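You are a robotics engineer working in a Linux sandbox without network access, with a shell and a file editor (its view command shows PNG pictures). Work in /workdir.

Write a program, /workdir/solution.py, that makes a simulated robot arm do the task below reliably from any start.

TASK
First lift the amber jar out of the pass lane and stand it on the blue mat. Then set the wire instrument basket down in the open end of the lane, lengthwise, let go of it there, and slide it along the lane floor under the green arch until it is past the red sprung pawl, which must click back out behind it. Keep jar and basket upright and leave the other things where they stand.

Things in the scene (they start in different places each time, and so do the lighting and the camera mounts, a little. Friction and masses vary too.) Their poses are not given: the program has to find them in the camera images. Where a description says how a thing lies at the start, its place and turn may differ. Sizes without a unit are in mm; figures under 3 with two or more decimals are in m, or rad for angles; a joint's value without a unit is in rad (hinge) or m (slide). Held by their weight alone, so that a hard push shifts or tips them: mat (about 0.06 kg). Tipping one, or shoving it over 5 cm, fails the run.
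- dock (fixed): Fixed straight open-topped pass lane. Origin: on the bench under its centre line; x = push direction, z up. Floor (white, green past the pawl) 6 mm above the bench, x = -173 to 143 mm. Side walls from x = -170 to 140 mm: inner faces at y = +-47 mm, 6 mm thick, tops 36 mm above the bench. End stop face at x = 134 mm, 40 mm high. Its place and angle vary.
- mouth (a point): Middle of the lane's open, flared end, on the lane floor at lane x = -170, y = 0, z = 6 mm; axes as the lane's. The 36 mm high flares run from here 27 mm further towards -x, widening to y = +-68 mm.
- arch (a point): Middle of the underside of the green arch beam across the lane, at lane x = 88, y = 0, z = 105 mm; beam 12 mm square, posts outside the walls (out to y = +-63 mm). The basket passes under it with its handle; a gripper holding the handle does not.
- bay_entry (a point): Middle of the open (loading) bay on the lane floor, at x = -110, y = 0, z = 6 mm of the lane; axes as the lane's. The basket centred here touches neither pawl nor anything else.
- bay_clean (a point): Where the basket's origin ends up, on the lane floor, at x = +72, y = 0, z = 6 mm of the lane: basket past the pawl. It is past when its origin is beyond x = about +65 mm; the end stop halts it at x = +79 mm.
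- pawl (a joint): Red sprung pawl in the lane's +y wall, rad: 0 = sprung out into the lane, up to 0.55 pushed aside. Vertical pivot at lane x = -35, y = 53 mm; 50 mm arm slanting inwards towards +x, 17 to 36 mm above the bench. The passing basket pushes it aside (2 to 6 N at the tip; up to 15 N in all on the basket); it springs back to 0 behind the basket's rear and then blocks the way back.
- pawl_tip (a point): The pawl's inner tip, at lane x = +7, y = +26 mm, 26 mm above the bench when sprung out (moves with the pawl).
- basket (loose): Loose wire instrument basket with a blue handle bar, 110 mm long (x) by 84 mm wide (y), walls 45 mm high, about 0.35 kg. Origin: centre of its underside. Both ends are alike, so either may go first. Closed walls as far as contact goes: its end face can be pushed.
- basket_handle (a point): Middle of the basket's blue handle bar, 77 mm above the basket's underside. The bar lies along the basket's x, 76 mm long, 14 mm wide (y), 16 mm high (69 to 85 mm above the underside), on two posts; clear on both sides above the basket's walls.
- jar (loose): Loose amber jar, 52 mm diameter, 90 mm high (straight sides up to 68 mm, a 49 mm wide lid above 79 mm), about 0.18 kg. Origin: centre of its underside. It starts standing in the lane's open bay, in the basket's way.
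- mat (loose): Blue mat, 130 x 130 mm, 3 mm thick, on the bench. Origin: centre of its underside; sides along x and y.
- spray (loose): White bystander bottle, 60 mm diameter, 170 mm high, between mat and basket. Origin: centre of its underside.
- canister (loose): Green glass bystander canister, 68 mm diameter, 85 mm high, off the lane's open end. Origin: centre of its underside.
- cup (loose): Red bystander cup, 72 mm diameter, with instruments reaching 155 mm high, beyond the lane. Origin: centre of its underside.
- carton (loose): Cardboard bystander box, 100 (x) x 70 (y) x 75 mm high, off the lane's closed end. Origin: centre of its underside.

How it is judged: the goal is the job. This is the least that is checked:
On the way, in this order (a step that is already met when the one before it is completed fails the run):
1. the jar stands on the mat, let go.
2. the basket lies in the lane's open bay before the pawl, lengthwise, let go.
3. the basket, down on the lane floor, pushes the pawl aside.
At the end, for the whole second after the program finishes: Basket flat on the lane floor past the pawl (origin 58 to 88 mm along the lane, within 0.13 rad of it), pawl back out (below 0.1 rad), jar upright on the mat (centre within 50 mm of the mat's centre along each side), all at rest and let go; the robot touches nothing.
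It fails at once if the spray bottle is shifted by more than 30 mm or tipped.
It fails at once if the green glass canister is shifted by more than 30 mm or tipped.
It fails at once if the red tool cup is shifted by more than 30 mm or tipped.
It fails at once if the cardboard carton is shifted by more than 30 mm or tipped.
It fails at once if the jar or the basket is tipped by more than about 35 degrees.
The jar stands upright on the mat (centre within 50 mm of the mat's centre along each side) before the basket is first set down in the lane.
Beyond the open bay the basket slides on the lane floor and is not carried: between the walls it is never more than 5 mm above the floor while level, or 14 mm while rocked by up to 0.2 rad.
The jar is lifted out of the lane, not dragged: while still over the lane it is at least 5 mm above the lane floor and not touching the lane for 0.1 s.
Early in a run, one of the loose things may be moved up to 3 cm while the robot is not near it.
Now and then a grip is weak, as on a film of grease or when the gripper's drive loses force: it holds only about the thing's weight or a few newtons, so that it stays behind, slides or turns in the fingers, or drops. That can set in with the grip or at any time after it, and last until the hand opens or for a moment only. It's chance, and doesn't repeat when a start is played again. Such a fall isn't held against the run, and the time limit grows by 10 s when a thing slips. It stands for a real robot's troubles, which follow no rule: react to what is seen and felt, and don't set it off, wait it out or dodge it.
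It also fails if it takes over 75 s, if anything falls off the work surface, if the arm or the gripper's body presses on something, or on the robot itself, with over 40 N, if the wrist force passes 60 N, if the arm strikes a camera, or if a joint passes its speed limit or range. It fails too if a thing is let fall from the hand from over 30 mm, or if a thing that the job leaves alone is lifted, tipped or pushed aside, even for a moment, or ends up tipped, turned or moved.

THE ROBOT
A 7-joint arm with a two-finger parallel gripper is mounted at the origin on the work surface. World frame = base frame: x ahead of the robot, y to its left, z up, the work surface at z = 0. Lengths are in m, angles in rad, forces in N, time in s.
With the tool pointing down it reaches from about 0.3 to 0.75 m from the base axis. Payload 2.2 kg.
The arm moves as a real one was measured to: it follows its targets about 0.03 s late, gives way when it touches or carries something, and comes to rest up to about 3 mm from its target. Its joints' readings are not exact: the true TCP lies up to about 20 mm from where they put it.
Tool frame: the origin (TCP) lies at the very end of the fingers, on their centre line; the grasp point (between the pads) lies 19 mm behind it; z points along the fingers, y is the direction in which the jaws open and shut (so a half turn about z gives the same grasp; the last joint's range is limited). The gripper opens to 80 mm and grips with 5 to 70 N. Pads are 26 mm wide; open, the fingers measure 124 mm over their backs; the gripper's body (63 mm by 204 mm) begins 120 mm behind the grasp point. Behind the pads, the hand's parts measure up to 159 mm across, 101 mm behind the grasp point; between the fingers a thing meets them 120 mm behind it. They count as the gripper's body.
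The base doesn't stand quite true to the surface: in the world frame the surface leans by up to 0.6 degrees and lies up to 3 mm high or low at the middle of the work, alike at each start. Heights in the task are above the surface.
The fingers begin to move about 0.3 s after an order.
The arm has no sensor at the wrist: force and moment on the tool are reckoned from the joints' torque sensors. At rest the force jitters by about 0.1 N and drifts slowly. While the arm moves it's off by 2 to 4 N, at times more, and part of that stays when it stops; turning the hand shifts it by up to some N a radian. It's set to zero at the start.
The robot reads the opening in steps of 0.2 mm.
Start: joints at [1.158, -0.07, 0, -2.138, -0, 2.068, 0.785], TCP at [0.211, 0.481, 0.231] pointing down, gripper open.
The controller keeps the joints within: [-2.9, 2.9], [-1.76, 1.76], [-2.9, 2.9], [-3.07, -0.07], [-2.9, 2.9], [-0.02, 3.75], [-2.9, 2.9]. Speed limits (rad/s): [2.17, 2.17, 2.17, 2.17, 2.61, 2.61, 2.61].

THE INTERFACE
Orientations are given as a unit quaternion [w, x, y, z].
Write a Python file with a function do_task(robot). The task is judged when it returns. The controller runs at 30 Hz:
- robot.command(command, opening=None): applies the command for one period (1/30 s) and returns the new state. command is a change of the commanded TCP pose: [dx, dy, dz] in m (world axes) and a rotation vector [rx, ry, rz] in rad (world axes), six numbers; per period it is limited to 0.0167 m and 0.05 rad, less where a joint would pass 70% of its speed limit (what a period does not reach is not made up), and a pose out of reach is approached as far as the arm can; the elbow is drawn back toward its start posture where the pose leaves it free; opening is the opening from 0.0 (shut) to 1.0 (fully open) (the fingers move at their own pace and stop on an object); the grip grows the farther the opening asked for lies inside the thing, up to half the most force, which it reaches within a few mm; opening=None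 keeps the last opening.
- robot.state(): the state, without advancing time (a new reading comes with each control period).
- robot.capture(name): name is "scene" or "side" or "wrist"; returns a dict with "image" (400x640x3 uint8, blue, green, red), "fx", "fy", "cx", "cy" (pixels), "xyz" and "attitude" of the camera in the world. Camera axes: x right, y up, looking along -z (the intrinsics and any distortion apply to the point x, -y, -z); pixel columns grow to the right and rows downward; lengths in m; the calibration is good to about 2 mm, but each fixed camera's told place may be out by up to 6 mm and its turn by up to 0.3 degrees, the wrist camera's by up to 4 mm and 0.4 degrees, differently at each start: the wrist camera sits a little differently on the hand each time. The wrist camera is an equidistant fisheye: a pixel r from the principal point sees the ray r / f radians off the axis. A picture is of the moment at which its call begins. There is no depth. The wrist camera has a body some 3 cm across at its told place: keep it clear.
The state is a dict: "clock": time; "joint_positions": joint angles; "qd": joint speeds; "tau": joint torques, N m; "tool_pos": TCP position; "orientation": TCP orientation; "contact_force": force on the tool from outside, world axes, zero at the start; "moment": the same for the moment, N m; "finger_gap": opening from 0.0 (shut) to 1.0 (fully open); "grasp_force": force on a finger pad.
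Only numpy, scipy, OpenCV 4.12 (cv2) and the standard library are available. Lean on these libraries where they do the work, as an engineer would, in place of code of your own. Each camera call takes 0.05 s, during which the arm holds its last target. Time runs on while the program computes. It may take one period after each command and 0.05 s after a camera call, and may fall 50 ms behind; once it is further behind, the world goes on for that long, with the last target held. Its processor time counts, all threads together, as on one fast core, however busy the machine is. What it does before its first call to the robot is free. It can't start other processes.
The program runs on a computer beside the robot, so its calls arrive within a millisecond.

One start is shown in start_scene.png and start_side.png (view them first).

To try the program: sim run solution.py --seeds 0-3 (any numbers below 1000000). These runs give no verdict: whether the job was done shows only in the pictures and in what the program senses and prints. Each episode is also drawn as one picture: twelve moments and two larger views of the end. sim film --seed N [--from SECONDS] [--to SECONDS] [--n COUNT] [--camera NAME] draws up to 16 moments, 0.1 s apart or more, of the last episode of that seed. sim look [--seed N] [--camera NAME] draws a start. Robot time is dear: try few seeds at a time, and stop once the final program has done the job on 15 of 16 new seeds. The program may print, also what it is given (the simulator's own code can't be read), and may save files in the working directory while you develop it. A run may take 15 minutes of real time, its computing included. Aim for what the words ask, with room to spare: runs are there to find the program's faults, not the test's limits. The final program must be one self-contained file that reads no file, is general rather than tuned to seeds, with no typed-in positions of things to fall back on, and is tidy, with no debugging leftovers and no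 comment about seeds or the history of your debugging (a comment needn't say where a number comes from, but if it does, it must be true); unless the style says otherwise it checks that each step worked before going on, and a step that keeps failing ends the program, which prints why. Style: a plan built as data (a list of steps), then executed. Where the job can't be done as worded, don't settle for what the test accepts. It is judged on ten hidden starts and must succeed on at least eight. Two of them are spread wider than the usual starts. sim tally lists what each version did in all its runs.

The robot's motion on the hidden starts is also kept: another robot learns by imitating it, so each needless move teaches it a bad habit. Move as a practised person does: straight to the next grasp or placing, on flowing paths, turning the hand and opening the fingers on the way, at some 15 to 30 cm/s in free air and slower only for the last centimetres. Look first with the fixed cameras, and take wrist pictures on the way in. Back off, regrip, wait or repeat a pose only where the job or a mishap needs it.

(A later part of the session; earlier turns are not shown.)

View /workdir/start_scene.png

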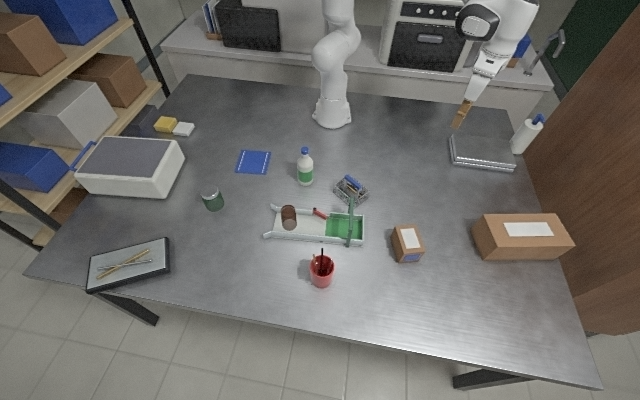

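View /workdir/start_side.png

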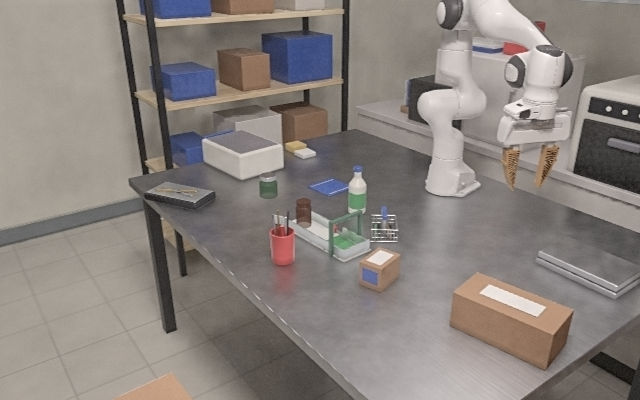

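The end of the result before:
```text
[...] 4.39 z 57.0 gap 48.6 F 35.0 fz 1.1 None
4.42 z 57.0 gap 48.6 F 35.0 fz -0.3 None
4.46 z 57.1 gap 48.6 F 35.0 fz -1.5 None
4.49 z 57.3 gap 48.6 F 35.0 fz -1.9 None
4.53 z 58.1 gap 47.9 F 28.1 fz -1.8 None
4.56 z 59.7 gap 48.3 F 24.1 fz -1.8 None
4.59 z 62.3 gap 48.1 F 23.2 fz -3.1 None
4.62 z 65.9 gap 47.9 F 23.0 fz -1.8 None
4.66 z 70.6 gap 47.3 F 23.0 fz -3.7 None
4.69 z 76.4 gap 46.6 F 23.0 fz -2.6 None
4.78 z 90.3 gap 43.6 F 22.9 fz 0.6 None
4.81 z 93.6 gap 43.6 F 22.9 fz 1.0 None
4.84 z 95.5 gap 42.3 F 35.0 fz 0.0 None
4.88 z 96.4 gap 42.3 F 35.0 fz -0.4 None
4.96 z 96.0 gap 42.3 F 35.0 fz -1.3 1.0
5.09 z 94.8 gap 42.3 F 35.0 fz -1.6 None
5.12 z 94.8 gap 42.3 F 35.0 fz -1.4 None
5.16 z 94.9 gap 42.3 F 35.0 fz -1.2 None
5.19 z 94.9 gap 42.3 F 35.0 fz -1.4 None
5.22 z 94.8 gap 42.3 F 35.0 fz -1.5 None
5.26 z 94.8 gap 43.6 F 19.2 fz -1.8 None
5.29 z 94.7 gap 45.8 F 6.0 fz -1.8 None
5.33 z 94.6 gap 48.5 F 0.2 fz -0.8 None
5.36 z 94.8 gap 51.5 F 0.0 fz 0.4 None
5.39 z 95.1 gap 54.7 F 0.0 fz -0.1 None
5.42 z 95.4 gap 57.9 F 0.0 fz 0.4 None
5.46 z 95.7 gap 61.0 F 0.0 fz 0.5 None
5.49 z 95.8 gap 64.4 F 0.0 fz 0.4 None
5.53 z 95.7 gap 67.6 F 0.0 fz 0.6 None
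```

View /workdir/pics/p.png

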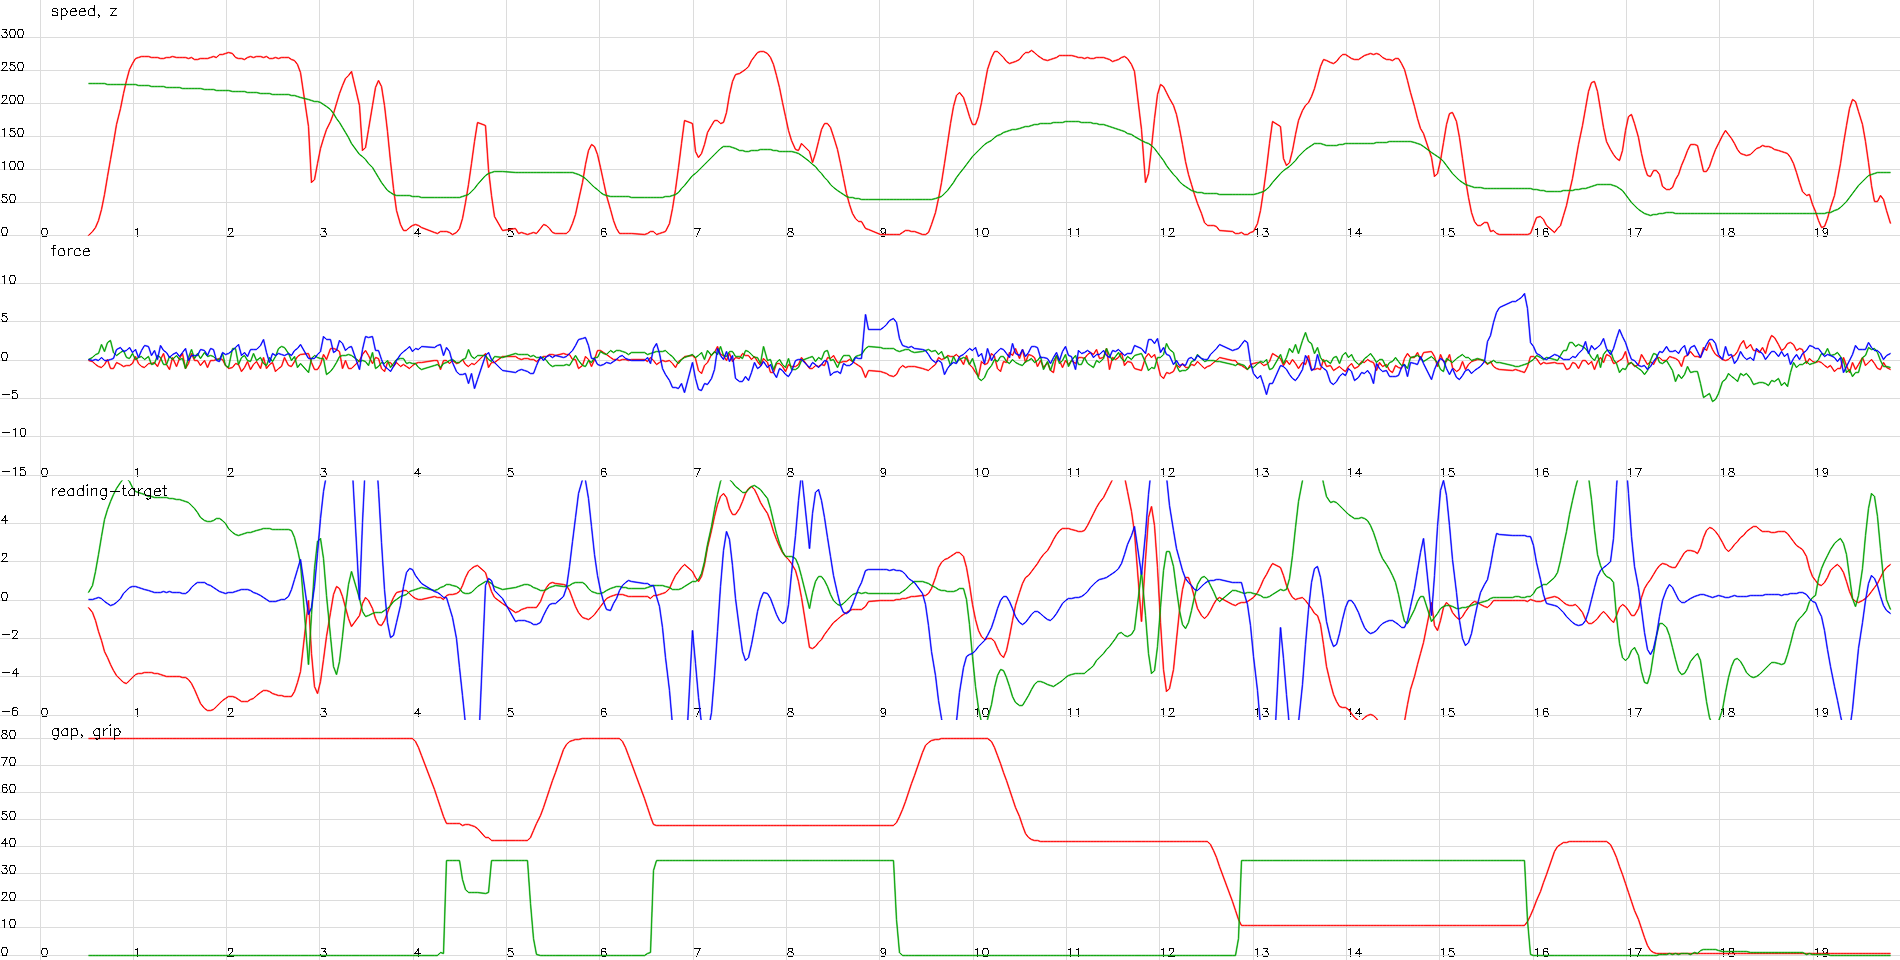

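```bash
cd /workdir; export OPENBLAS_NUM_THREADS=1; python3 - <<'E'
import pickle,numpy as np
np.set_printoptions(suppress=True,precision=2,linewidth=250)
for s in (9,10,103,113,126):
    L=[l for l in pickle.load(open(f'data/run_{s}.pkl','rb'))['log'] if l[0].startswith('set the')]
    M=np.array([l[3]['moment'] for l in L]); print(s,M[-50:-8:2,1])
E
PYTHONPATH=dev python3 - <<'E'
from ed import Ed
e=Ed()
e.rep("TURN_RATE = 1.0               # rad/s","SWING_RATE = 1.0              # rad/s about the vertical\nLEAN_RATE = 0.45              # rad/s about a level axis, which moves the whole forearm")
e.rep('''        twist = np.gradient(self.turned_share(along), pitch) * np.linalg.norm(self.swing + self.lean) + 1e-6
''','''        turning_time = np.linalg.norm(self.swing / SWING_RATE + self.lean / LEAN_RATE)
        time_per_metre = np.gradient(self.turned_share(along), pitch) * turning_time + 1e-6
''')
e.rep("(TURN_RATE / twist) ** 2]","time_per_metre ** -2]")
e.rep('''                score, pose = find_near(model, self.things["lane"] @ Pose.level(BAY), views, 0.09)
''','''                lane = self.things["lane"]
                open_bay = np.array(list(product(ticks(0.09, 3 * MM), ticks(0.018, 3 * MM), [0.0]))) @ lane.rot.T
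                score, pose = search(model, lane @ Pose.level(BAY), views, open_bay)
''')
e.rep("self.lane_measured and self.see(name, view, 0.04) and","self.lane_measured and self.see(name, view, 0.05) and")
e.rep("MIN_GRIP = 12.0         # N on a pad; less is a weak grip","MIN_GRIP = 28.0         # N on a pad; a weak or sliding grip reads less")
e.rep('''        arm.wait_for(lambda: arm.state["grasp_force"] > 2 * MIN_GRIP, 0.9)
''','''        arm.wait_for(lambda: arm.gap < hold.width + 4 * MM, 1.2)
        arm.wait_for(lambda: arm.grip > MIN_GRIP, 0.2)
''')
e.rep('''    @property
    def force(self):''','''    @property
    def grip(self):
        return self.state["grasp_force"]

    @property
    def force(self):''')
e.rep('self.arm.gap, self.arm.state["grasp_force"]','self.arm.gap, self.arm.grip')
e.rep("return self.arm.gap < 0.7 * HOLDS[name].width","return self.arm.grip < 2.0 and self.arm.gap < HOLDS[name].width - 3 * MM")
e.rep('''        astride = np.linalg.norm((goal.pos - arm.target.pos)[:2]) < 10 * MM
''','''        astride = (np.linalg.norm((goal.pos - arm.target.pos)[:2]) < 8 * MM
                   and abs(wrap(goal.yaw - arm.target.yaw)) < 0.15)
''')
e.between("        def down_or_gone(left):","        path = transit(arm.target, goal(), OVER",'''        def down_or_gone(left):
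            if touched(left) or self.has_dropped(name):
                return True
            grips.append(arm.grip)
            slipping = max(grips[-4:]) < MIN_GRIP or arm.gap < first_gap - 2.5 * MM   # the tips are softer
            if slipping and left > path.tail + 0.05:
                below = arm.target.shifted(arm.braking_way() - self.hanging_height() * UP)
                just_lifted = path.length - left < path.lead
                if just_lifted or not crowding(below.pos[None], below.rot[None], moving, standing, CLOSE_ROOM).any():
                    self.put_down(name)
                    raise StepFailed(f"the grip on the {name} gave way")
            return False

''')
e.rep('''        standing = self.standing(name, "mat")
''','''        standing = self.standing(name, "mat")
        grips, first_gap = [arm.grip], arm.gap
''')
e.rep('''        if self.hanging_height() > MIN_SLIDE:
            self.see_in_hand(name, arm.wrist_view())
        if self.hanging_height() > MIN_SLIDE:
            raise StepFailed(f"the {name} met something {self.hanging_height() / MM:.0f} mm up")
        self.release(name)
''','''        if self.hanging_height() > MAX_HANG:
            self.see_in_hand(name, arm.wrist_view())
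        if (height := self.hanging_height()) > MAX_HANG:
            if onto == "lane":
                self.feel_for_wall()
            raise StepFailed(f"the {name} met something {height / MM:.0f} mm up")
        self.release(name)

    def feel_for_wall(self):
        """Ease the basket off the wall it has come down on, and correct the lane by the side that bore it."""
        arm, lane = self.arm, self.things["lane"]
        loaded = np.array(arm.state["moment"])
        arm.follow(Path(arm.target, [], arm.target.shifted(0.012 * UP)), no_limit)
        twist = (loaded - arm.state["moment"]) @ lane.rot[:, 0]
        if abs(twist) > 0.1:
            self.things["lane"] = lane.shifted(-np.sign(twist) * 5 * MM * lane.rot[:, 1])
''')
e.rep("TOUCH = 3.0 ","MAX_HANG = 18 * MM      # a thing that touches down higher than this is not on its place\nTOUCH = 3.0 ")
e.rep('''goal,
                    lead=max(x - touch_x - 20 * MM, 0), tail=end_x - touch_x)''','''goal, tail=end_x - touch_x)''')
e.rep("gaps=[(path.length - path.lead / 2, 0.0)]","gaps=[(path.length - 0.025, 0.0)]")
e.rep("        x, _, z = lane.local(arm.target.pos)\n","        z = lane.local(arm.target.pos)[2]\n")
e.save()
E
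cat > dev/hook.py <<'E'
    MODE='__MODE__'; raw=robot.command; S=dict(n=0,done=False,on=False)
    class Rb:
        state=staticmethod(robot.state); capture=staticmethod(robot.capture)
        def command(s,c,op=None):
            kind,thing,when=MODE.split(':'); when=int(when)
            tag={'jar':'stand the jar','basket':'set the basket'}[thing]; weak={'jar':.6465,'basket':.170}[thing]
            if rec.tag.startswith(tag): S['n']+=1
            if kind=='drop':
                if S['n']==when: op=1.; print('  [inject drop]')
                if S['n']==when+4 and op is None: op=0.
            if kind=='weak' and not S['done']:
                if (when and S['n']==when) or (not when and rec.tag=='grasp the '+thing and op==0): op=weak; S['done']=True; print('  [inject weak]')
            if kind=='wall' and rec.tag=='grasp the basket' and not S['done']:
                L=rec.job.things['lane']; rec.job.things['lane']=L.shifted(when*MM*L.rot[:,1]); S['done']=True; globals()['PUSH_TO']=.05
            if kind=='wall' and rec.tag.startswith('push') and c[2]>.001 and rec.job.things['lane'].local(rec.job.arm.pose.pos)[0]>-.05: globals()['PUSH_TO']=.075
            return raw(c,op)
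    rec.r=Rb()
E
cat > dev/fault.sh <<'E'
cd /workdir
(cat solution.py; sed "s/SEED/last/; /#HOOK/r dev/hook.py" dev/tail.py | sed "s/__MODE__/$2/") > dev/fault.py; rm -f data/run_last.pkl; echo "== $2"; sim run dev/fault.py --seeds $1 | grep -v -e '^1 run' -e printed; mv data/run_last.pkl data/run_f$3.pkl
E
bash dev/fault.sh 9 drop:jar:30 A; bash dev/fault.sh 113 drop:basket:14 B; bash dev/fault.sh 10 weak:basket:14 C;  bash dev/fault.sh 2 wall:basket:9 D
```

```text
9 [-0.31 -0.21 -0.19 -0.29 -0.26 -0.38 -0.23 -0.21 -0.14 -0.14 -0.19 -0.24 -0.28 -0.15 -0.12 -0.11 -0.   -0.24  0.1   0.07  0.17]
10 [-0.1  -0.09  0.06 -0.1  -0.21 -0.28 -0.22 -0.29 -0.25 -0.34 -0.37 -0.24 -0.08 -0.14 -0.27 -0.1   0.33  0.08  0.17  0.02  0.13]
103 [ 0.2   0.49 -0.21  0.07  0.05 -0.14  0.12 -0.15 -0.28 -0.01 -0.04  0.12  0.1   0.09  0.21  0.23  0.12  0.32  0.3   0.47  0.48]
113 [-0.31 -0.29  0.12 -0.48 -0.26 -0.72 -0.56 -0.61 -0.54 -0.29 -0.3  -0.7  -0.34 -0.25 -0.35 -0.81 -0.46 -0.64 -0.33 -0.27 -0.12]
126 [-0.02 -0.    0.06  0.01 -0.14 -0.2  -0.23 -0.37 -0.1  -0.18 -0.18 -0.02  0.01 -0.02 -0.1  -0.1  -0.02  0.06  0.32  0.44  0.46]
== drop:jar:30
seed 9: ran (28.33 s, 0.35 s of it while the program computed)
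  peaks (forces smoothed over 0.04 s; joint_speed as a share of its limit): {'wrist_N': 20.65, 'joint_speed': 0.41}
    0.00 find the things
    0.50 grasp the jar
      3.12 see_lane [581.1 -12.6   8.3] 97.1 0.47 off [17.9  4.1  8.3]
      3.12 see jar True [592.5 -49.3  14.5] 99.1 0.49 lane [-37.9  -6.8   6.2]
      3.63 see jar True [591.1 -48.9  14.4] 99.1 0.49 lane [-37.3  -5.4   6. ]
    4.63 stand the jar on the mat
      5.02 see_in_hand [-0.9  0.6 42. ] 0.44 gap 48.8 F 35.0
      [inject drop]
      6.30 see_in_hand [-1.  -4.  96.5] 0.31 gap 49.6 F 0.0
    Could not stand the jar on the mat: the grip on the jar gave way.
    8.33 grasp the jar
      8.98 see jar True [ 494.9 -294.1    6.8] 99.1 0.41 lane [-268.6  120.6    0. ]
    Could not grasp the jar: poor grip on the jar: 10 N at a gap of 31 mm.
    12.13 grasp the jar
      13.02 see jar True [ 575.7 -327.2    7.8] 97.1 0.31 lane [-311.5   44.5    0. ]
    Could not grasp the jar: poor grip on the jar: 0 N at a gap of 31 mm.
    16.37 grasp the jar
      17.15 see jar True [ 481.1 -291.5    6.7] 140.1 0.51 lane [-264.3  133.9    0.1]
    Could not grasp the jar: poor grip on the jar: 12 N at a gap of 32 mm.
    21.65 grasp the jar
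      22.63 see jar True [ 582.1 -360.7    7.7] 97.1 0.31 lane [-345.5   42.3   -0.1]
    Could not grasp the jar: poor grip on the jar: 0 N at a gap of 31 mm.
    Stopping: this step has failed 4 times.
seed 9 drawn, picture: /workdir/pics/film_64_9.png
== drop:basket:14
seed 113: ran (24.11 s, 0.36 s of it while the program computed)
  peaks (forces smoothed over 0.04 s; joint_speed as a share of its limit): {'wrist_N': 6.74, 'joint_speed': 0.4}
    0.00 find the things
    0.44 grasp the jar
      3.56 see_lane [584.4 -85.4   9.1] 92.7 0.57 off [13.   4.5  8.7]
      3.56 see jar True [ 601.9 -202.7   16.1] 92.9 0.54 lane [-118.   -12.1    6.1]
      4.14 see jar True [ 601.5 -203.5   16. ] 92.9 0.54 lane [-118.8  -11.6    6. ]
    5.11 stand the jar on the mat
      5.49 see_in_hand [-0.6  1.2 42. ] 0.46 gap 48.6 F 34.9
      7.64 see_in_hand [-1.5  0.8 42. ] 0.68 gap 48.6 F 34.9
      7.64 see mat True [439.7 237.    5.6] -5.7 0.70 lane [328.8 129.7   0.1]
      8.96 see jar True [439.1 236.3   5.5] 92.9 0.77 lane [328.1 130.2  -0. ]
    8.96 grasp the basket
      11.71 see basket True [ 342.9 -300.4    7.4] 97.1 0.71 lane [-203.5  251.3   -0. ]
    12.84 set the basket in the open bay
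      13.22 see_in_hand [ 0.1 -1.  55. ] 0.57 gap 11.6 F 35.0
      [inject drop]
      13.97 see_in_hand [ 0.1 -1.  55. ] 0.01 gap 12.4 F 0.0
    Could not set the basket in the open bay: the grip on the basket gave way.
    14.69 grasp the basket
      14.78 see basket True [ 396.5 -273.     7.9] 90.3 0.73 lane [-178.7  196.4    0. ]
    16.07 set the basket in the open bay
      16.46 see_in_hand [-0.4  0.4 55. ] 0.58 gap 11.6 F 34.9
      17.71 see_in_hand [-0.8  0.2 55. ] 0.58 gap 11.6 F 34.9
      17.71 see_lane [583.9 -87.7   9.1] 92.7 0.56 off [13.   4.5  8.7]
      18.99 see basket True [ 588.  -197.6   15.8] 92.0 0.71 lane [-110.     0.9    6. ]
    18.99 push the basket past the pawl
      22.74 see basket True [582.2  -9.8  14.6] 91.8 0.63 lane [77.9 -2.   6. ]
    Done: the jar stands on the mat and the basket is latched behind the pawl.
seed 113 drawn, picture: /workdir/pics/film_65_113.png
== weak:basket:14
seed 10: ran (27.21 s, 0.34 s of it while the program computed)
  peaks (forces smoothed over 0.04 s; joint_speed as a share of its limit): {'wrist_N': 6.94, 'joint_speed': 0.57}
    0.00 find the things
    0.44 grasp the jar
      3.02 see_lane [683.5  92.1   8.7] 80.2 0.49 off [5.3 4.5 8.8]
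      3.02 see jar True [651.8  80.3  14.7] 80.5 0.44 lane [-17.1  29.2   6.3]
      3.71 see jar True [685.1  39.7  14.4] 80.5 0.56 lane [-51.4 -10.5   5.7]
    4.94 stand the jar on the mat
      5.33 see_in_hand [-0.6 -0.2 42. ] 0.49 gap 48.6 F 35.0
      7.44 see_in_hand [-1.2 -0.4 42. ] 0.65 gap 48.6 F 35.0
      7.44 see mat True [ 398.9 -330.1    6.4] 9.6 0.71 lane [-464.6  208.5   -0.1]
      8.66 see jar True [ 399.7 -328.9    6.5] 123.4 0.82 lane [-463.3  207.8   -0. ]
    8.66 grasp the basket
      11.68 see basket True [385.7 280.    6. ] 16.4 0.76 lane [134.3 325.5   0. ]
    12.81 set the basket in the open bay
      13.19 see_in_hand [-0.4  0.4 55. ] 0.54 gap 11.6 F 35.0
      [inject weak]
      13.94 see_in_hand [-0.6  0.5 55. ] 0.54 gap 13.7 F 4.2
    Could not set the basket in the open bay: the grip on the basket gave way.
    15.18 grasp the basket
      15.22 see basket True [446.9 215.7   6.6] 22.2 0.68 lane [ 81.4 254.2   0. ]
    15.89 set the basket in the open bay
      16.27 see_in_hand [-0.3  0.4 70.2] 0.55 gap 10.9 F 28.3
      16.46 see_in_hand [-0.7  0.1 87.9] 0.64 gap 0.6 F 0.0
    Could not set the basket in the open bay: the basket slid in the fingers.
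    17.64 grasp the basket
      17.69 see basket True [446.9 216.8   6.6] 22.1 0.74 lane [ 82.5 254.5   0. ]
    18.79 set the basket in the open bay
      19.18 see_in_hand [-0.3  0.1 55. ] 0.52 gap 10.9 F 35.0
      20.82 see_in_hand [-0.5 -0.1 55. ] 0.56 gap 10.9 F 35.0
      20.82 see_lane [683.4  90.5   8.7] 80.2 0.57 off [5.3 4.5 8.8]
      22.04 see basket True [663.9 -18.2  14.6] 79.0 0.70 lane [-110.3    0.7    6. ]
    22.04 push the basket past the pawl
      25.86 see basket True [698.7 166.2  14.8] 79.9 0.62 lane [77.3 -2.3  6. ]
    Done: the jar stands on the mat and the basket is latched behind the pawl.
seed 10 drawn, picture: /workdir/pics/film_66_10.png
== wall:basket:9
seed 2: ran (20.07 s, 0.28 s of it while the program computed)
  peaks (forces smoothed over 0.04 s; joint_speed as a share of its limit): {'wrist_N': 9.44, 'joint_speed': 0.44}
    0.00 find the things
    0.43 grasp the jar
      2.78 see_lane [612.5 113.9   8. ] 78.5 0.51 off [7.5 6.3 8.2]
      2.78 see jar True [595.9  56.6  13.8] 79.0 0.66 lane [-59.5   4.7   6.1]
      3.30 see jar True [595.1  57.2  13.8] 79.0 0.67 lane [-59.    5.6   6. ]
    4.27 stand the jar on the mat
      4.65 see_in_hand [-0.9  0.9 42. ] 0.60 gap 48.6 F 34.9
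      6.10 see_in_hand [-1.7  0.7 42. ] 0.73 gap 48.6 F 34.9
      6.10 see mat True [372.8 241.5   6. ] -1.9 0.74 lane [ 77.1 260.4   0.2]
      7.55 see jar True [372.7 241.3   5.9] 93.3 0.82 lane [ 76.8 260.4  -0. ]
    7.55 grasp the basket
      10.17 see basket True [ 502.9 -235.5    6.4] 89.4 0.64 lane [-364.2   28.5   -0. ]
    11.30 set the basket in the open bay
      11.68 see_in_hand [-0.  0. 55.] 0.66 gap 11.6 F 35.0
      13.07 see_in_hand [-0.1  0.1 55. ] 0.66 gap 11.6 F 35.0
      13.07 see_lane [603.6 115.7   7.9] 78.5 0.26 off [7.5 6.3 8.2]
      13.38 see_in_hand [-0.3  0.4 55. ] 0.65 gap 12.0 F 35.0
    Could not set the basket in the open bay: the basket met something 24 mm up.
    13.82 set the basket in the open bay
      14.20 see_in_hand [-0.4  0.1 55. ] 0.66 gap 11.6 F 35.0
      14.75 see_in_hand [-0.4  0.1 55. ] 0.65 gap 11.6 F 35.0
      14.75 see_lane [608.3 112.9   8. ] 78.5 0.56 off [7.5 6.3 8.2]
      15.03 see_in_hand [-0.4  0.3 55. ] 0.65 gap 11.8 F 35.0
    Could not set the basket in the open bay: the basket met something 24 mm up.
    15.47 set the basket in the open bay
      15.85 see_in_hand [-0.4 -0.1 55. ] 0.65 gap 11.6 F 35.0
      16.40 see_in_hand [-0.6 -0.2 55. ] 0.64 gap 11.6 F 35.0
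      16.40 see_lane [603.8 113.5   7.9] 78.5 0.31 off [7.5 6.3 8.2]
      16.68 see_in_hand [-0.7  0.1 55. ] 0.64 gap 12.0 F 35.0
    Could not set the basket in the open bay: the basket met something 24 mm up.
    17.12 set the basket in the open bay
      17.50 see_in_hand [-0.9 -0.2 55. ] 0.64 gap 11.6 F 35.0
      18.02 see_in_hand [-0.9 -0.2 55. ] 0.63 gap 11.6 F 35.0
      18.02 see_lane [608.6 112.4   8. ] 78.5 0.58 off [7.5 6.3 8.2]
      18.33 see_in_hand [-0.9 -0.1 55. ] 0.64 gap 12.2 F 35.0
    Could not set the basket in the open bay: the basket met something 23 mm up.
    Stopping: this step has failed 4 times.
seed 2 drawn, picture: /workdir/pics/film_67_2.png
```

```bash
cd /workdir; export OPENBLAS_NUM_THREADS=1; python3 dev/show.py fA; cat > dev/t11.py <<'E'
from lib import *
m=MODELS['jar']
def scores(v,pose,offs):
    P,n,c=v.outline(m.sparse(),pose); u=v.project(P+offs[:,None]); seen=v.sees(u); out=[]
    def fall(ch,w):
        a,b=(cv2.remap(ch,np.float32(u+s*w*n),None,cv2.INTER_LINEAR,borderMode=cv2.BORDER_REPLICATE) for s in(-1,1)); return np.maximum(a-b,0),b
    f,o=fall(v.colours[RED],4); red=f/(f+np.maximum(o,0)+6)
    dark=-40*np.log(np.float32(v.c['shot']['image'][...,0])+5)
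    f,o=fall(dark,4); d4=f/(f+6); f,o=fall(dark,2.5); d2=f/(f+6)
    return [(x*seen).sum(1)/(seen.sum(1)+4) for x in (red,d4,(red+d4)/2,np.sqrt(red*d4),np.sqrt(red*d2))]
for s in (0,2,3,4,5,6,7,8,9,10,11,103,113,122,126,'fC'):
    V=wrist(s)
    for i,k in ((1,3),(2,3),(5,6)):
        if s==126 and i==5: continue
        offs=square(.08,.004); near=np.linalg.norm(offs,axis=1)<.016
        print(s,i,' | '.join('%.2f/%.2f'%(x[near].max(),x[~near].max()) for x in scores(V[i],V[k].things['jar'].shifted(mm(2,2,0)),offs)))
for v in wrist('fA')[5:]:
    print('lying %.1f'%v.c['state']['clock'],[round(x.max(),2) for x in scores(v,v.things['jar'],square(.09,.004))])
E
python3 dev/t11.py
```

View /workdir/pics/w.png

```text
0 1 0.51/0.47 | 0.73/0.55 | 0.62/0.48 | 0.61/0.46 | 0.60/0.32
0 2 0.53/0.26 | 0.72/0.41 | 0.62/0.29 | 0.61/0.24 | 0.55/0.22
0 5 0.77/0.36 | 0.71/0.31 | 0.74/0.30 | 0.74/0.29 | 0.66/0.25
2 1 0.63/0.46 | 0.77/0.64 | 0.69/0.55 | 0.69/0.52 | 0.68/0.33
2 2 0.64/0.33 | 0.77/0.44 | 0.70/0.37 | 0.70/0.33 | 0.64/0.30
2 5 0.81/0.35 | 0.72/0.32 | 0.76/0.33 | 0.76/0.31 | 0.63/0.28
3 1 0.62/0.37 | 0.74/0.47 | 0.67/0.40 | 0.67/0.39 | 0.65/0.29
3 2 0.62/0.30 | 0.75/0.43 | 0.67/0.33 | 0.67/0.31 | 0.56/0.21
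3 5 0.76/0.32 | 0.69/0.33 | 0.72/0.31 | 0.72/0.30 | 0.57/0.26
4 1 0.53/0.48 | 0.70/0.51 | 0.61/0.46 | 0.61/0.43 | 0.59/0.39
4 2 0.54/0.30 | 0.70/0.40 | 0.61/0.35 | 0.60/0.32 | 0.59/0.26
4 5 0.74/0.38 | 0.67/0.33 | 0.70/0.29 | 0.70/0.27 | 0.62/0.24
5 1 0.54/0.41 | 0.74/0.51 | 0.63/0.44 | 0.62/0.41 | 0.62/0.31
5 2 0.55/0.28 | 0.75/0.45 | 0.64/0.31 | 0.63/0.29 | 0.61/0.25
5 5 0.74/0.39 | 0.66/0.34 | 0.70/0.31 | 0.69/0.30 | 0.66/0.26
6 1 0.64/0.38 | 0.71/0.54 | 0.67/0.39 | 0.67/0.36 | 0.65/0.32
6 2 0.58/0.30 | 0.71/0.42 | 0.64/0.32 | 0.63/0.29 | 0.61/0.26
6 5 0.77/0.31 | 0.73/0.35 | 0.75/0.31 | 0.75/0.30 | 0.67/0.25
7 1 0.51/0.50 | 0.74/0.50 | 0.62/0.42 | 0.61/0.39 | 0.61/0.41
7 2 0.54/0.26 | 0.73/0.49 | 0.63/0.32 | 0.63/0.29 | 0.62/0.24
7 5 0.75/0.35 | 0.70/0.33 | 0.72/0.34 | 0.71/0.32 | 0.60/0.28
8 1 0.52/0.39 | 0.73/0.51 | 0.61/0.43 | 0.60/0.38 | 0.60/0.34
8 2 0.50/0.29 | 0.74/0.45 | 0.61/0.33 | 0.60/0.30 | 0.47/0.26
8 5 0.69/0.31 | 0.65/0.42 | 0.67/0.33 | 0.67/0.31 | 0.55/0.25
9 1 0.47/0.38 | 0.73/0.42 | 0.60/0.38 | 0.59/0.34 | 0.58/0.27
9 2 0.45/0.26 | 0.75/0.38 | 0.59/0.29 | 0.57/0.26 | 0.54/0.22
9 5 0.74/0.32 | 0.66/0.29 | 0.70/0.30 | 0.69/0.28 | 0.63/0.25
10 1 0.53/0.48 | 0.76/0.55 | 0.64/0.46 | 0.63/0.42 | 0.60/0.33
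10 2 0.50/0.44 | 0.75/0.49 | 0.62/0.46 | 0.61/0.38 | 0.57/0.40
10 5 0.79/0.41 | 0.71/0.31 | 0.75/0.33 | 0.75/0.32 | 0.64/0.26
11 1 0.54/0.43 | 0.76/0.54 | 0.65/0.48 | 0.64/0.45 | 0.65/0.33
11 2 0.52/0.30 | 0.75/0.48 | 0.62/0.30 | 0.61/0.26 | 0.58/0.23
11 5 0.73/0.31 | 0.69/0.34 | 0.71/0.33 | 0.71/0.31 | 0.64/0.25
103 1 0.63/0.42 | 0.71/0.55 | 0.66/0.42 | 0.66/0.38 | 0.66/0.28
103 2 0.61/0.33 | 0.71/0.46 | 0.66/0.33 | 0.65/0.26 | 0.62/0.26
103 5 0.74/0.35 | 0.70/0.34 | 0.72/0.32 | 0.72/0.31 | 0.64/0.27
113 1 0.51/0.33 | 0.75/0.48 | 0.62/0.41 | 0.61/0.36 | 0.61/0.28
113 2 0.51/0.23 | 0.74/0.51 | 0.62/0.28 | 0.60/0.25 | 0.51/0.19
113 5 0.71/0.29 | 0.67/0.33 | 0.69/0.31 | 0.68/0.28 | 0.63/0.24
122 1 0.45/0.43 | 0.73/0.42 | 0.59/0.36 | 0.57/0.32 | 0.58/0.28
122 2 0.46/0.25 | 0.75/0.51 | 0.60/0.26 | 0.59/0.21 | 0.57/0.23
122 5 0.76/0.35 | 0.69/0.35 | 0.70/0.34 | 0.70/0.31 | 0.66/0.29
126 1 0.62/0.41 | 0.77/0.46 | 0.69/0.43 | 0.68/0.40 | 0.68/0.32
126 2 0.60/0.30 | 0.78/0.40 | 0.68/0.33 | 0.68/0.29 | 0.57/0.26
fC 1 0.51/0.54 | 0.75/0.51 | 0.63/0.47 | 0.62/0.39 | 0.61/0.37
fC 2 0.52/0.53 | 0.76/0.49 | 0.64/0.47 | 0.63/0.44 | 0.61/0.35
fC 5 0.79/0.44 | 0.70/0.29 | 0.74/0.34 | 0.74/0.30 | 0.63/0.29
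lying 7.2 [0.53, 0.48, 0.47, 0.46, 0.42]
lying 8.3 [0.46, 0.5, 0.47, 0.45, 0.41]
lying 8.9 [0.64, 0.49, 0.46, 0.44, 0.39]
lying 12.1 [0.63, 0.44, 0.41, 0.38, 0.35]
lying 13.0 [0.44, 0.43, 0.33, 0.23, 0.21]
lying 16.3 [0.37, 0.42, 0.4, 0.39, 0.32]
lying 17.1 [0.47, 0.51, 0.49, 0.48, 0.41]
lying 20.5 [0.39, 0.46, 0.41, 0.39, 0.31]
lying 21.6 [0.5, 0.52, 0.47, 0.46, 0.42]
lying 22.6 [0.43, 0.43, 0.34, 0.2, 0.2]
lying 25.8 [0.36, 0.36, 0.25, 0.21, 0.22]
lying 26.9 [0.32, 0.39, 0.24, 0.2, 0.19]
```

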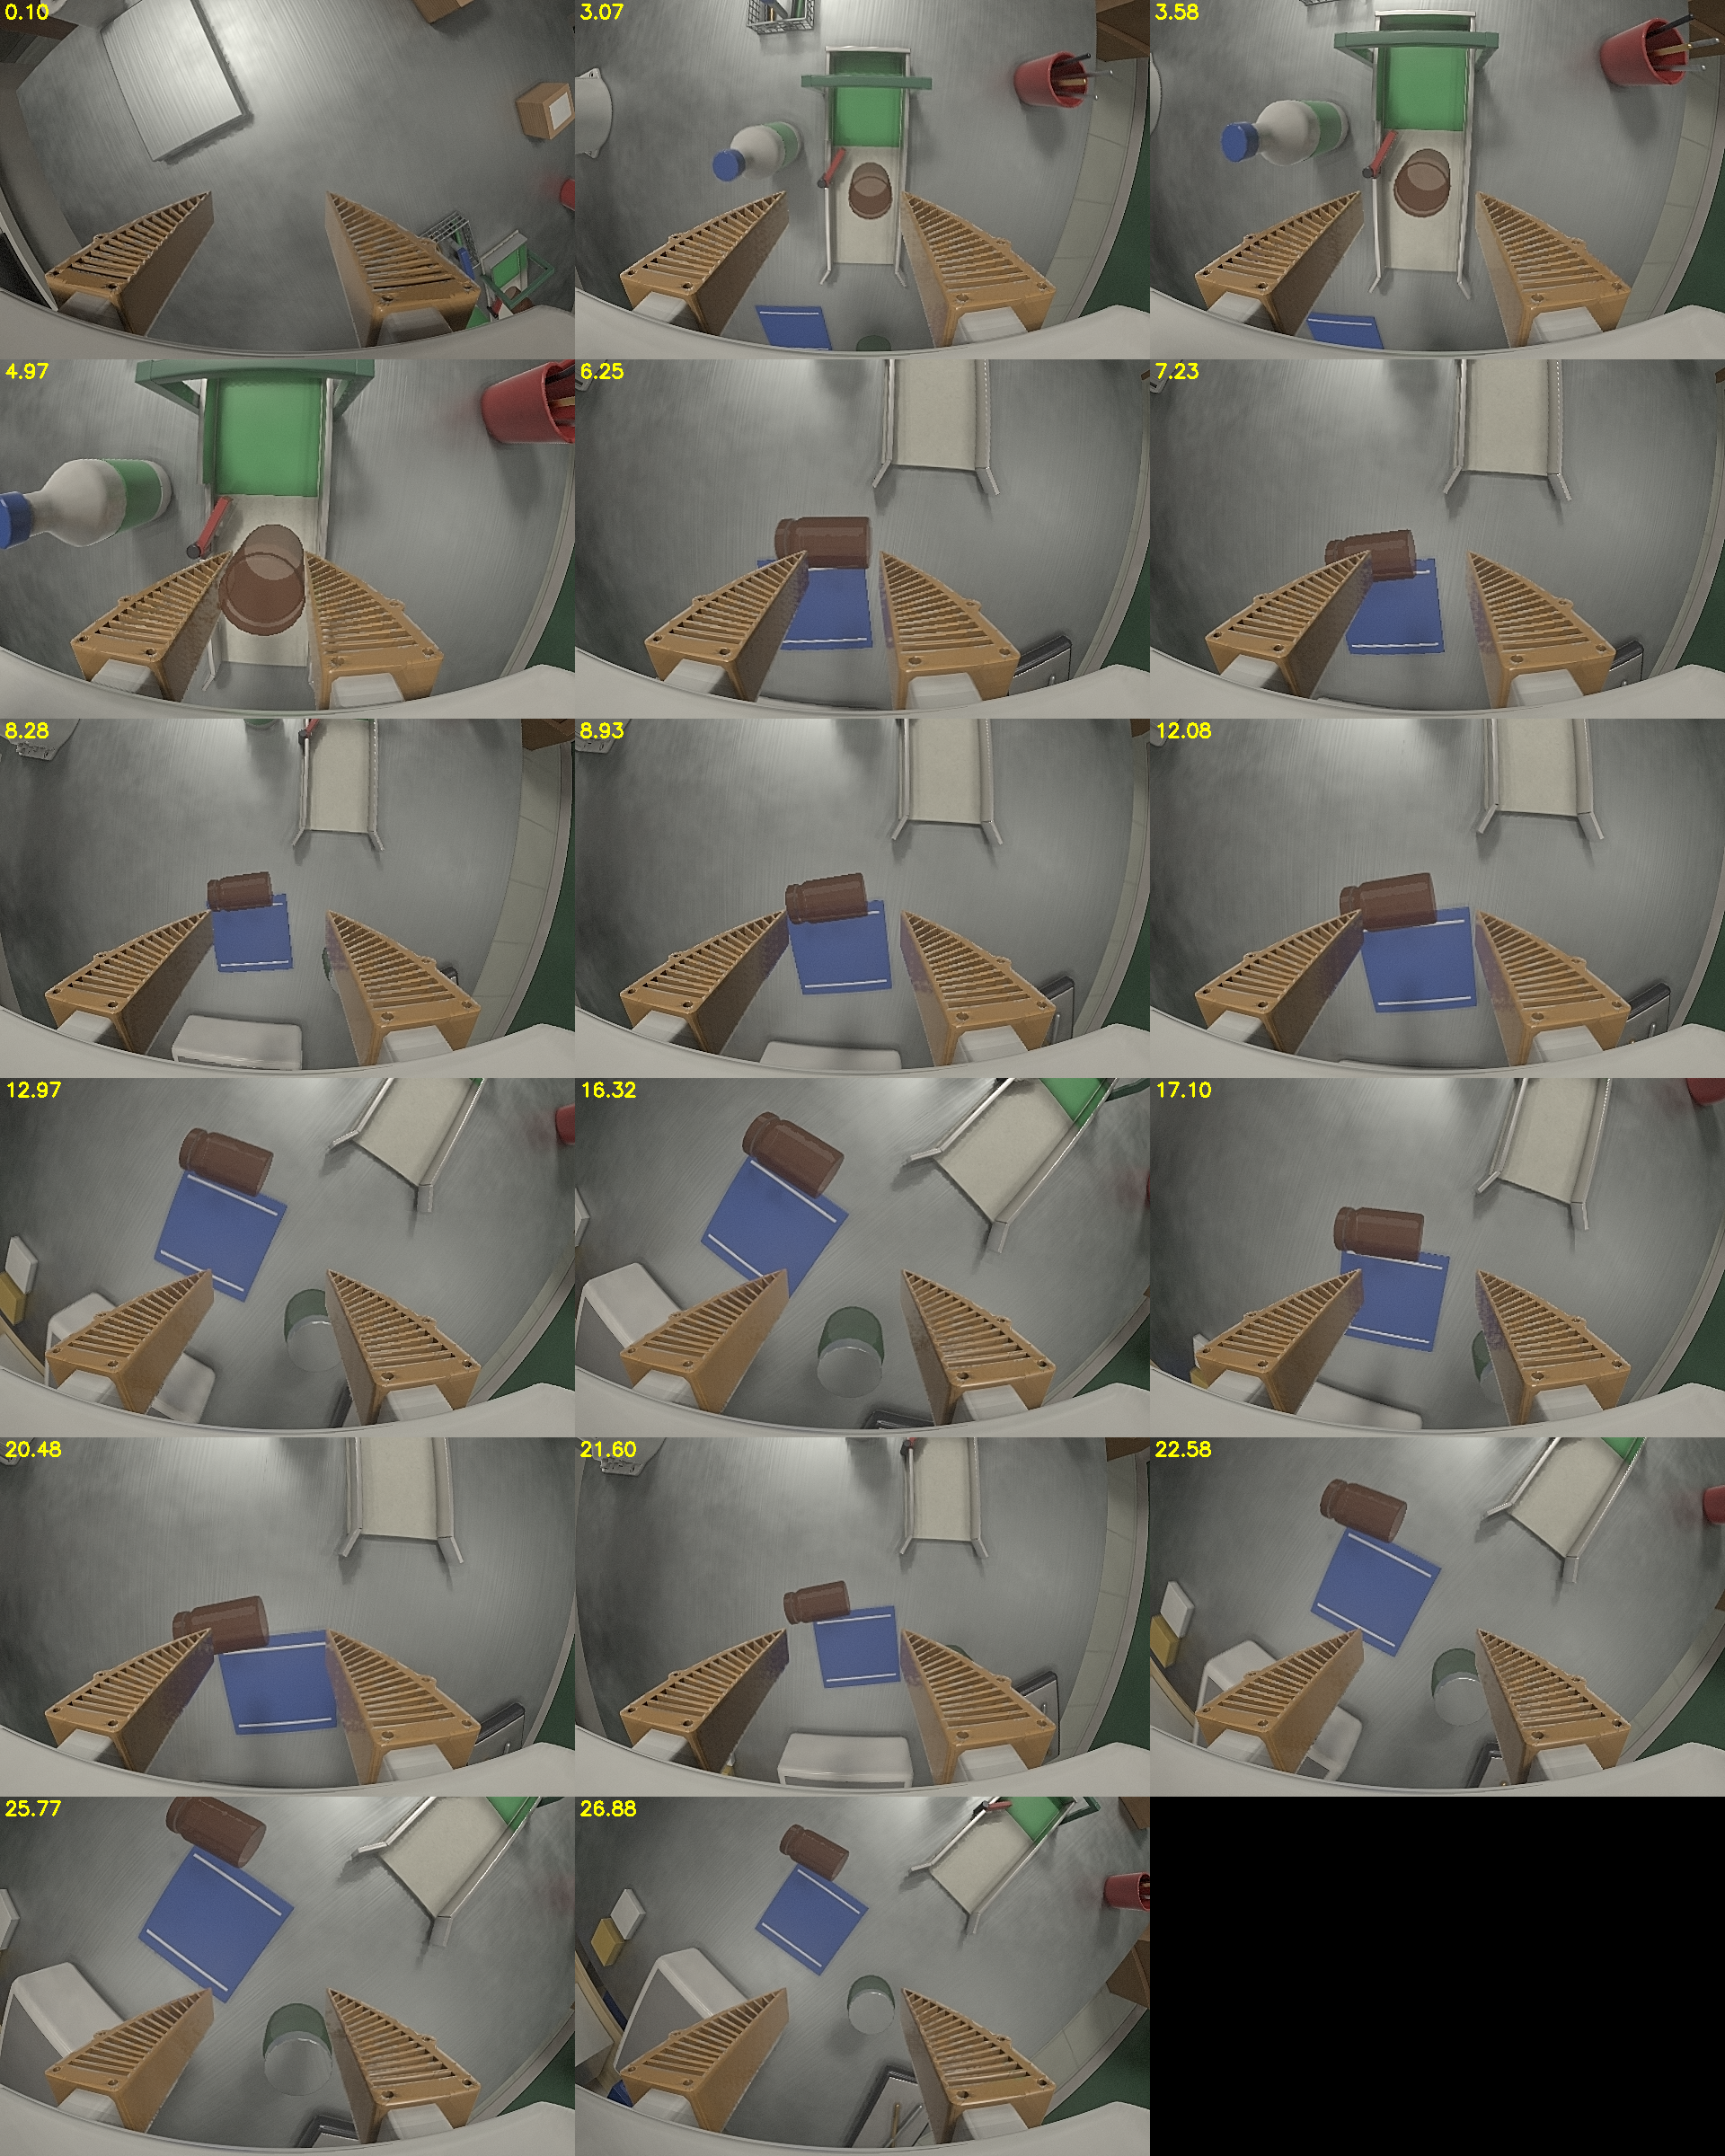

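```bash
cd /workdir; export OPENBLAS_NUM_THREADS=1; PYTHONPATH=dev python3 - <<'E'
from ed import Ed
e=Ed()
e.rep("BLUE, GREEN, RED, TAN, GREY = range(5) ","BLUE, GREEN, RED, TAN, DARK, GREY = range(6) ")
e.rep("np.maximum(r - b, 0) / 2, (b + g + r) / 6]","np.maximum(r - b, 0) / 2, -40 * np.log(b + 5), (b + g + r) / 6]")
e.rep("how blue, green, red, tan and bright","how blue, green, red, tan, dark and bright")
e.rep('''that hide edges

''','''that hide edges
    tinted: bool = False    # clear, so that it also darkens what lies behind it

''')
e.rep("return Model(self.edges[rows], self.centre, self.symmetry, self.screens)","return replace(self, edges=self.edges[rows])")
e.rep("from dataclasses import dataclass","from dataclasses import dataclass, replace")
e.rep("mm(0, 0, 65)),","mm(0, 0, 65), tinted=True),")
e.between("        inner, outer = view.read(pixels - step","        count += seen",'''        quality = view.contrast(pixels, step, colour)
        if model.tinted:
            quality = np.sqrt(quality * view.contrast(pixels, 0.7 * step, np.full_like(colour, DARK)))
        seen = view.sees(pixels)
        total += (seen * quality).sum(1)
''')
e.rep("    def sees(self",'''    def contrast(self, pixels, step, colour):
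        """How clearly (0 to 1) the colour ends between a step inside and a step outside the pixels."""
        outer = self.read(pixels + step, colour)
        fall = np.maximum(self.read(pixels - step, colour) - outer, 0)
        return fall / (fall + np.maximum(outer, 0) + MIN_CONTRAST)

    def sees(self''')
e.rep("self.feel_for_wall()","self.measure_lane_again()")
e.between("    def feel_for_wall","    def check_placing",'''    def measure_lane_again(self):
        """Lift what is held until the camera takes in the whole lane, and measure that afresh."""
        arm, lane = self.arm, self.things["lane"]
        arm.follow(Path(arm.target, [], Pose(lane.world(mm(-70, 0, 240)), arm.target.rot)), no_limit)
        score, lane = measure_lane(lane, arm.wrist_view())
        if score > MIN_MATCH:
            self.things["lane"] = lane

''')
e.rep('''        score, pose = self.find(name, arm.fixed_views())
        if score < MIN_MATCH:
            raise StepFailed(f"the {name} is nowhere to be seen standing")
''','''        score, pose = self.find(name, arm.fixed_views())
        if score < SURE_MATCH:
            raise JobLost(f"the {name} is nowhere to be seen standing")
''')
e.rep("SURE_MATCH = 0.4  ","SURE_MATCH = 0.48 ")
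e.rep('''the message says why."""
''','''the message says why."""


class JobLost(Exception):
    """Something has happened that no further try can mend."""
''')
e.rep('''                index -= step.back
''','''                index -= step.back
        except JobLost as reason:
            print(f"Stopping: {reason}.")
            return
''')
e.rep('''        slide = self.see_in_hand(name, arm.wrist_view())
        if self.hanging''','''        slide = 0.0 if self.has_dropped(name) else self.see_in_hand(name, arm.wrist_view())
        if self.hanging''')
e.save()
E
cat > dev/t12.py <<'E'
from lib import *
m=MODELS['jar']
for s in (0,2,3,4,5,6,7,8,9,10,11,103,113,122,'fC'):
    V=wrist(s); o=[]
    for i,k in ((1,3),(2,3),(5,6)):
        T=V[k].things['jar']; sc,p=find_near(m,T.shifted(mm(14,-10,0)),[V[i]],.05); o.append('%.2f %.1f'%(sc,np.linalg.norm(p.pos-T.pos)*1000))
    for i in (3,4):
        r=Fake(); r.c=V[i].c; j=Job(r); j.in_hand=pointing_down(.042*UP,0); j.see_in_hand('jar',V[i]); o.append('%.2f %s'%(match(m,j.arm.pose@j.in_hand,[V[i]])[0],j.in_hand.pos*1000))
    L=V[3].things['lane']; E=[]
    for k in range(6):
        rng=np.random.default_rng(k); g=Pose.level(L.pos+rng.uniform(-1,1,3)*[.02,.02,.015],L.yaw+rng.uniform(-.05,.05)); sc,p=measure_lane(g,V[1]); E.append(np.abs(L.local(p.world(BAY))-BAY)*1000)
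    print(s,*o,'lane worst',np.max(E,0),sep=' | ')
print([round(find_near(m,v.things['jar'],[v],.09)[0],2) for v in wrist('fA')[5:]])
E
python3 dev/t12.py; python3 dev/t10.py | sed -E 's/cup.*(jar 0...).*(jar \[[^]]*\]).*/\1 \2/' | paste - - - -
```

```text
0 | 0.64 0.6 | 0.64 0.0 | 0.75 0.8 | 0.60 [-0.75  0.09 42.  ] | 0.53 [-0.77 -0.12 42.  ] | lane worst | [0.08 0.13 0.49]
2 | 0.72 0.9 | 0.73 0.0 | 0.79 0.6 | 0.67 [-1.14  0.88 42.  ] | 0.73 [-1.13  1.08 42.  ] | lane worst | [0.18 0.36 0.37]
3 | 0.69 0.6 | 0.67 0.2 | 0.70 1.1 | 0.59 [-0.92  0.41 42.  ] | 0.65 [-1.09  0.45 42.  ] | lane worst | [0.07 0.11 0.42]
4 | 0.63 0.5 | 0.62 0.1 | 0.73 0.4 | 0.53 [-1.05  0.73 42.  ] | 0.65 [-1.17  0.86 42.  ] | lane worst | [0.06 0.22 0.3 ]
5 | 0.59 1.2 | 0.59 0.8 | 0.66 0.5 | 0.43 [-0.69  0.09 42.  ] | 0.50 [-0.71  0.13 42.  ] | lane worst | [1.15 0.65 2.81]
6 | 0.70 1.2 | 0.67 0.4 | 0.77 0.6 | 0.63 [-0.99  0.41 42.  ] | 0.71 [-0.97  0.54 42.  ] | lane worst | [1.08 0.21 2.61]
7 | 0.63 2.2 | 0.62 0.1 | 0.77 0.4 | 0.53 [-0.39 -0.08 42.  ] | 0.60 [-0.78 -0.21 42.  ] | lane worst | [2.17 0.33 2.81]
8 | 0.64 0.2 | 0.63 0.1 | 0.76 0.1 | 0.55 [-0.78  1.45 42.  ] | 0.65 [-1.19  1.08 42.  ] | lane worst | [0.02 0.02 0.15]
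9 | 0.60 1.3 | 0.57 0.0 | 0.75 0.0 | 0.49 [-0.86  0.54 42.  ] | 0.63 [-0.75  0.38 42.  ] | lane worst | [0.08 0.15 0.29]
10 | 0.61 1.0 | 0.62 0.1 | 0.78 0.0 | 0.54 [-0.74  0.13 42.  ] | 0.59 [-0.86  0.17 42.  ] | lane worst | [0.07 0.13 0.24]
11 | 0.65 2.4 | 0.60 0.0 | 0.78 0.2 | 0.55 [-0.8   0.77 42.  ] | 0.66 [-0.89  0.86 42.  ] | lane worst | [0.43 0.17 1.15]
103 | 0.66 0.8 | 0.68 0.0 | 0.74 0.0 | 0.44 [-0.64  0.08 42.  ] | 0.48 [-0.71  0.18 42.  ] | lane worst | [0.7  0.12 1.32]
113 | 0.64 0.6 | 0.62 0.0 | 0.75 0.0 | 0.54 [-0.56  1.16 42.  ] | 0.65 [-1.04  0.91 42.  ] | lane worst | [1.76 0.05 3.48]
122 | 0.59 2.8 | 0.55 2.8 | 0.77 0.0 | 0.47 [-0.84  0.04 42.  ] | 0.67 [-0.44 -0.39 42.  ] | lane worst | [0.17 0.08 0.22]
fC | 0.62 0.8 | 0.64 0.0 | 0.79 0.0 | 0.43 [-0.6  -0.19 42.  ] | 0.48 [-0.7  -0.17 42.  ] | lane worst | [0.05 0.1  0.19]
[0.34, 0.38, 0.37, 0.33, 0.19, 0.4, 0.44, 0.32, 0.45, 0.16, 0.21, 0.19]
0 jar 0.53 jar [-71.  -3.]	1 jar 0.59 jar [-98.   6.]	2 jar 0.49 jar [-50.  -6.]	3 jar 0.61 jar [-128.   -0.]
4 jar 0.51 jar [-80.  -3.]	5 jar 0.58 jar [-128.   -3.]	6 jar 0.51 jar [-44.   6.]	7 jar 0.51 jar [-92.   3.]
8 jar 0.45 jar [-113.    3.]	9 jar 0.45 jar [-41.  -9.]	10 jar 0.42 jar [-53.  -6.]	11 jar 0.54 jar [-98.  -9.]
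103 jar 0.48 jar [-44.   0.]	113 jar 0.40 jar [-119.  -18.]	122 jar 0.51 jar [-89.  -3.]	126 jar 0.64 jar [-125.    3.]
100 jar 0.48 jar [-44.   0.]	101 jar 0.53 jar [-53.   0.]	102 jar 0.50 jar [-86.  -0.]	103 jar 0.53 jar [-107.   -3.]
104 jar 0.58 jar [-131.   12.]	105 jar 0.50 jar [-44.   3.]	106 jar 0.55 jar [-68.  -3.]	107 jar 0.48 jar [-83.   9.]
108 jar 0.51 jar [-74. -18.]	109 jar 0.45 jar [-122.   -6.]	110 jar 0.58 jar [-107.    0.]	111 jar 0.51 jar [-71. -15.]
112 jar 0.64 jar [-131.    9.]	113 jar 0.60 jar [-74.   6.]	114 jar 0.40 jar [-119.  -18.]	115 jar 0.63 jar [-116.  -12.]
116 jar 0.64 jar [-74.   6.]	117 jar 0.63 jar [-125.    3.]	118 jar 0.55 jar [-86. -12.]	119 jar 0.54 jar [-80.  -3.]
120 jar 0.53 jar [-53.  -6.]	121 jar 0.53 jar [-116.   -6.]	122 jar 0.37 jar [-20. -12.]	123 jar 0.51 jar [-89.  -3.]
124 jar 0.53 jar [-89. -12.]	125 jar 0.64 jar [-125.    3.]	126 jar 0.52 jar [-59.   6.]	127 jar 0.54 jar [-110.    6.]
128 jar 0.61 jar [-128.    3.]	129 jar 0.57 jar [-122.   -6.]	130 jar 0.49 jar [-62.   3.]	131 jar 0.47 jar [-101.    3.]
132 jar 0.60 jar [-89.  15.]	133 jar 0.54 jar [-113.    3.]	134 jar 0.49 jar [-95.   6.]	135 jar 0.62 jar [-110.    0.]
```

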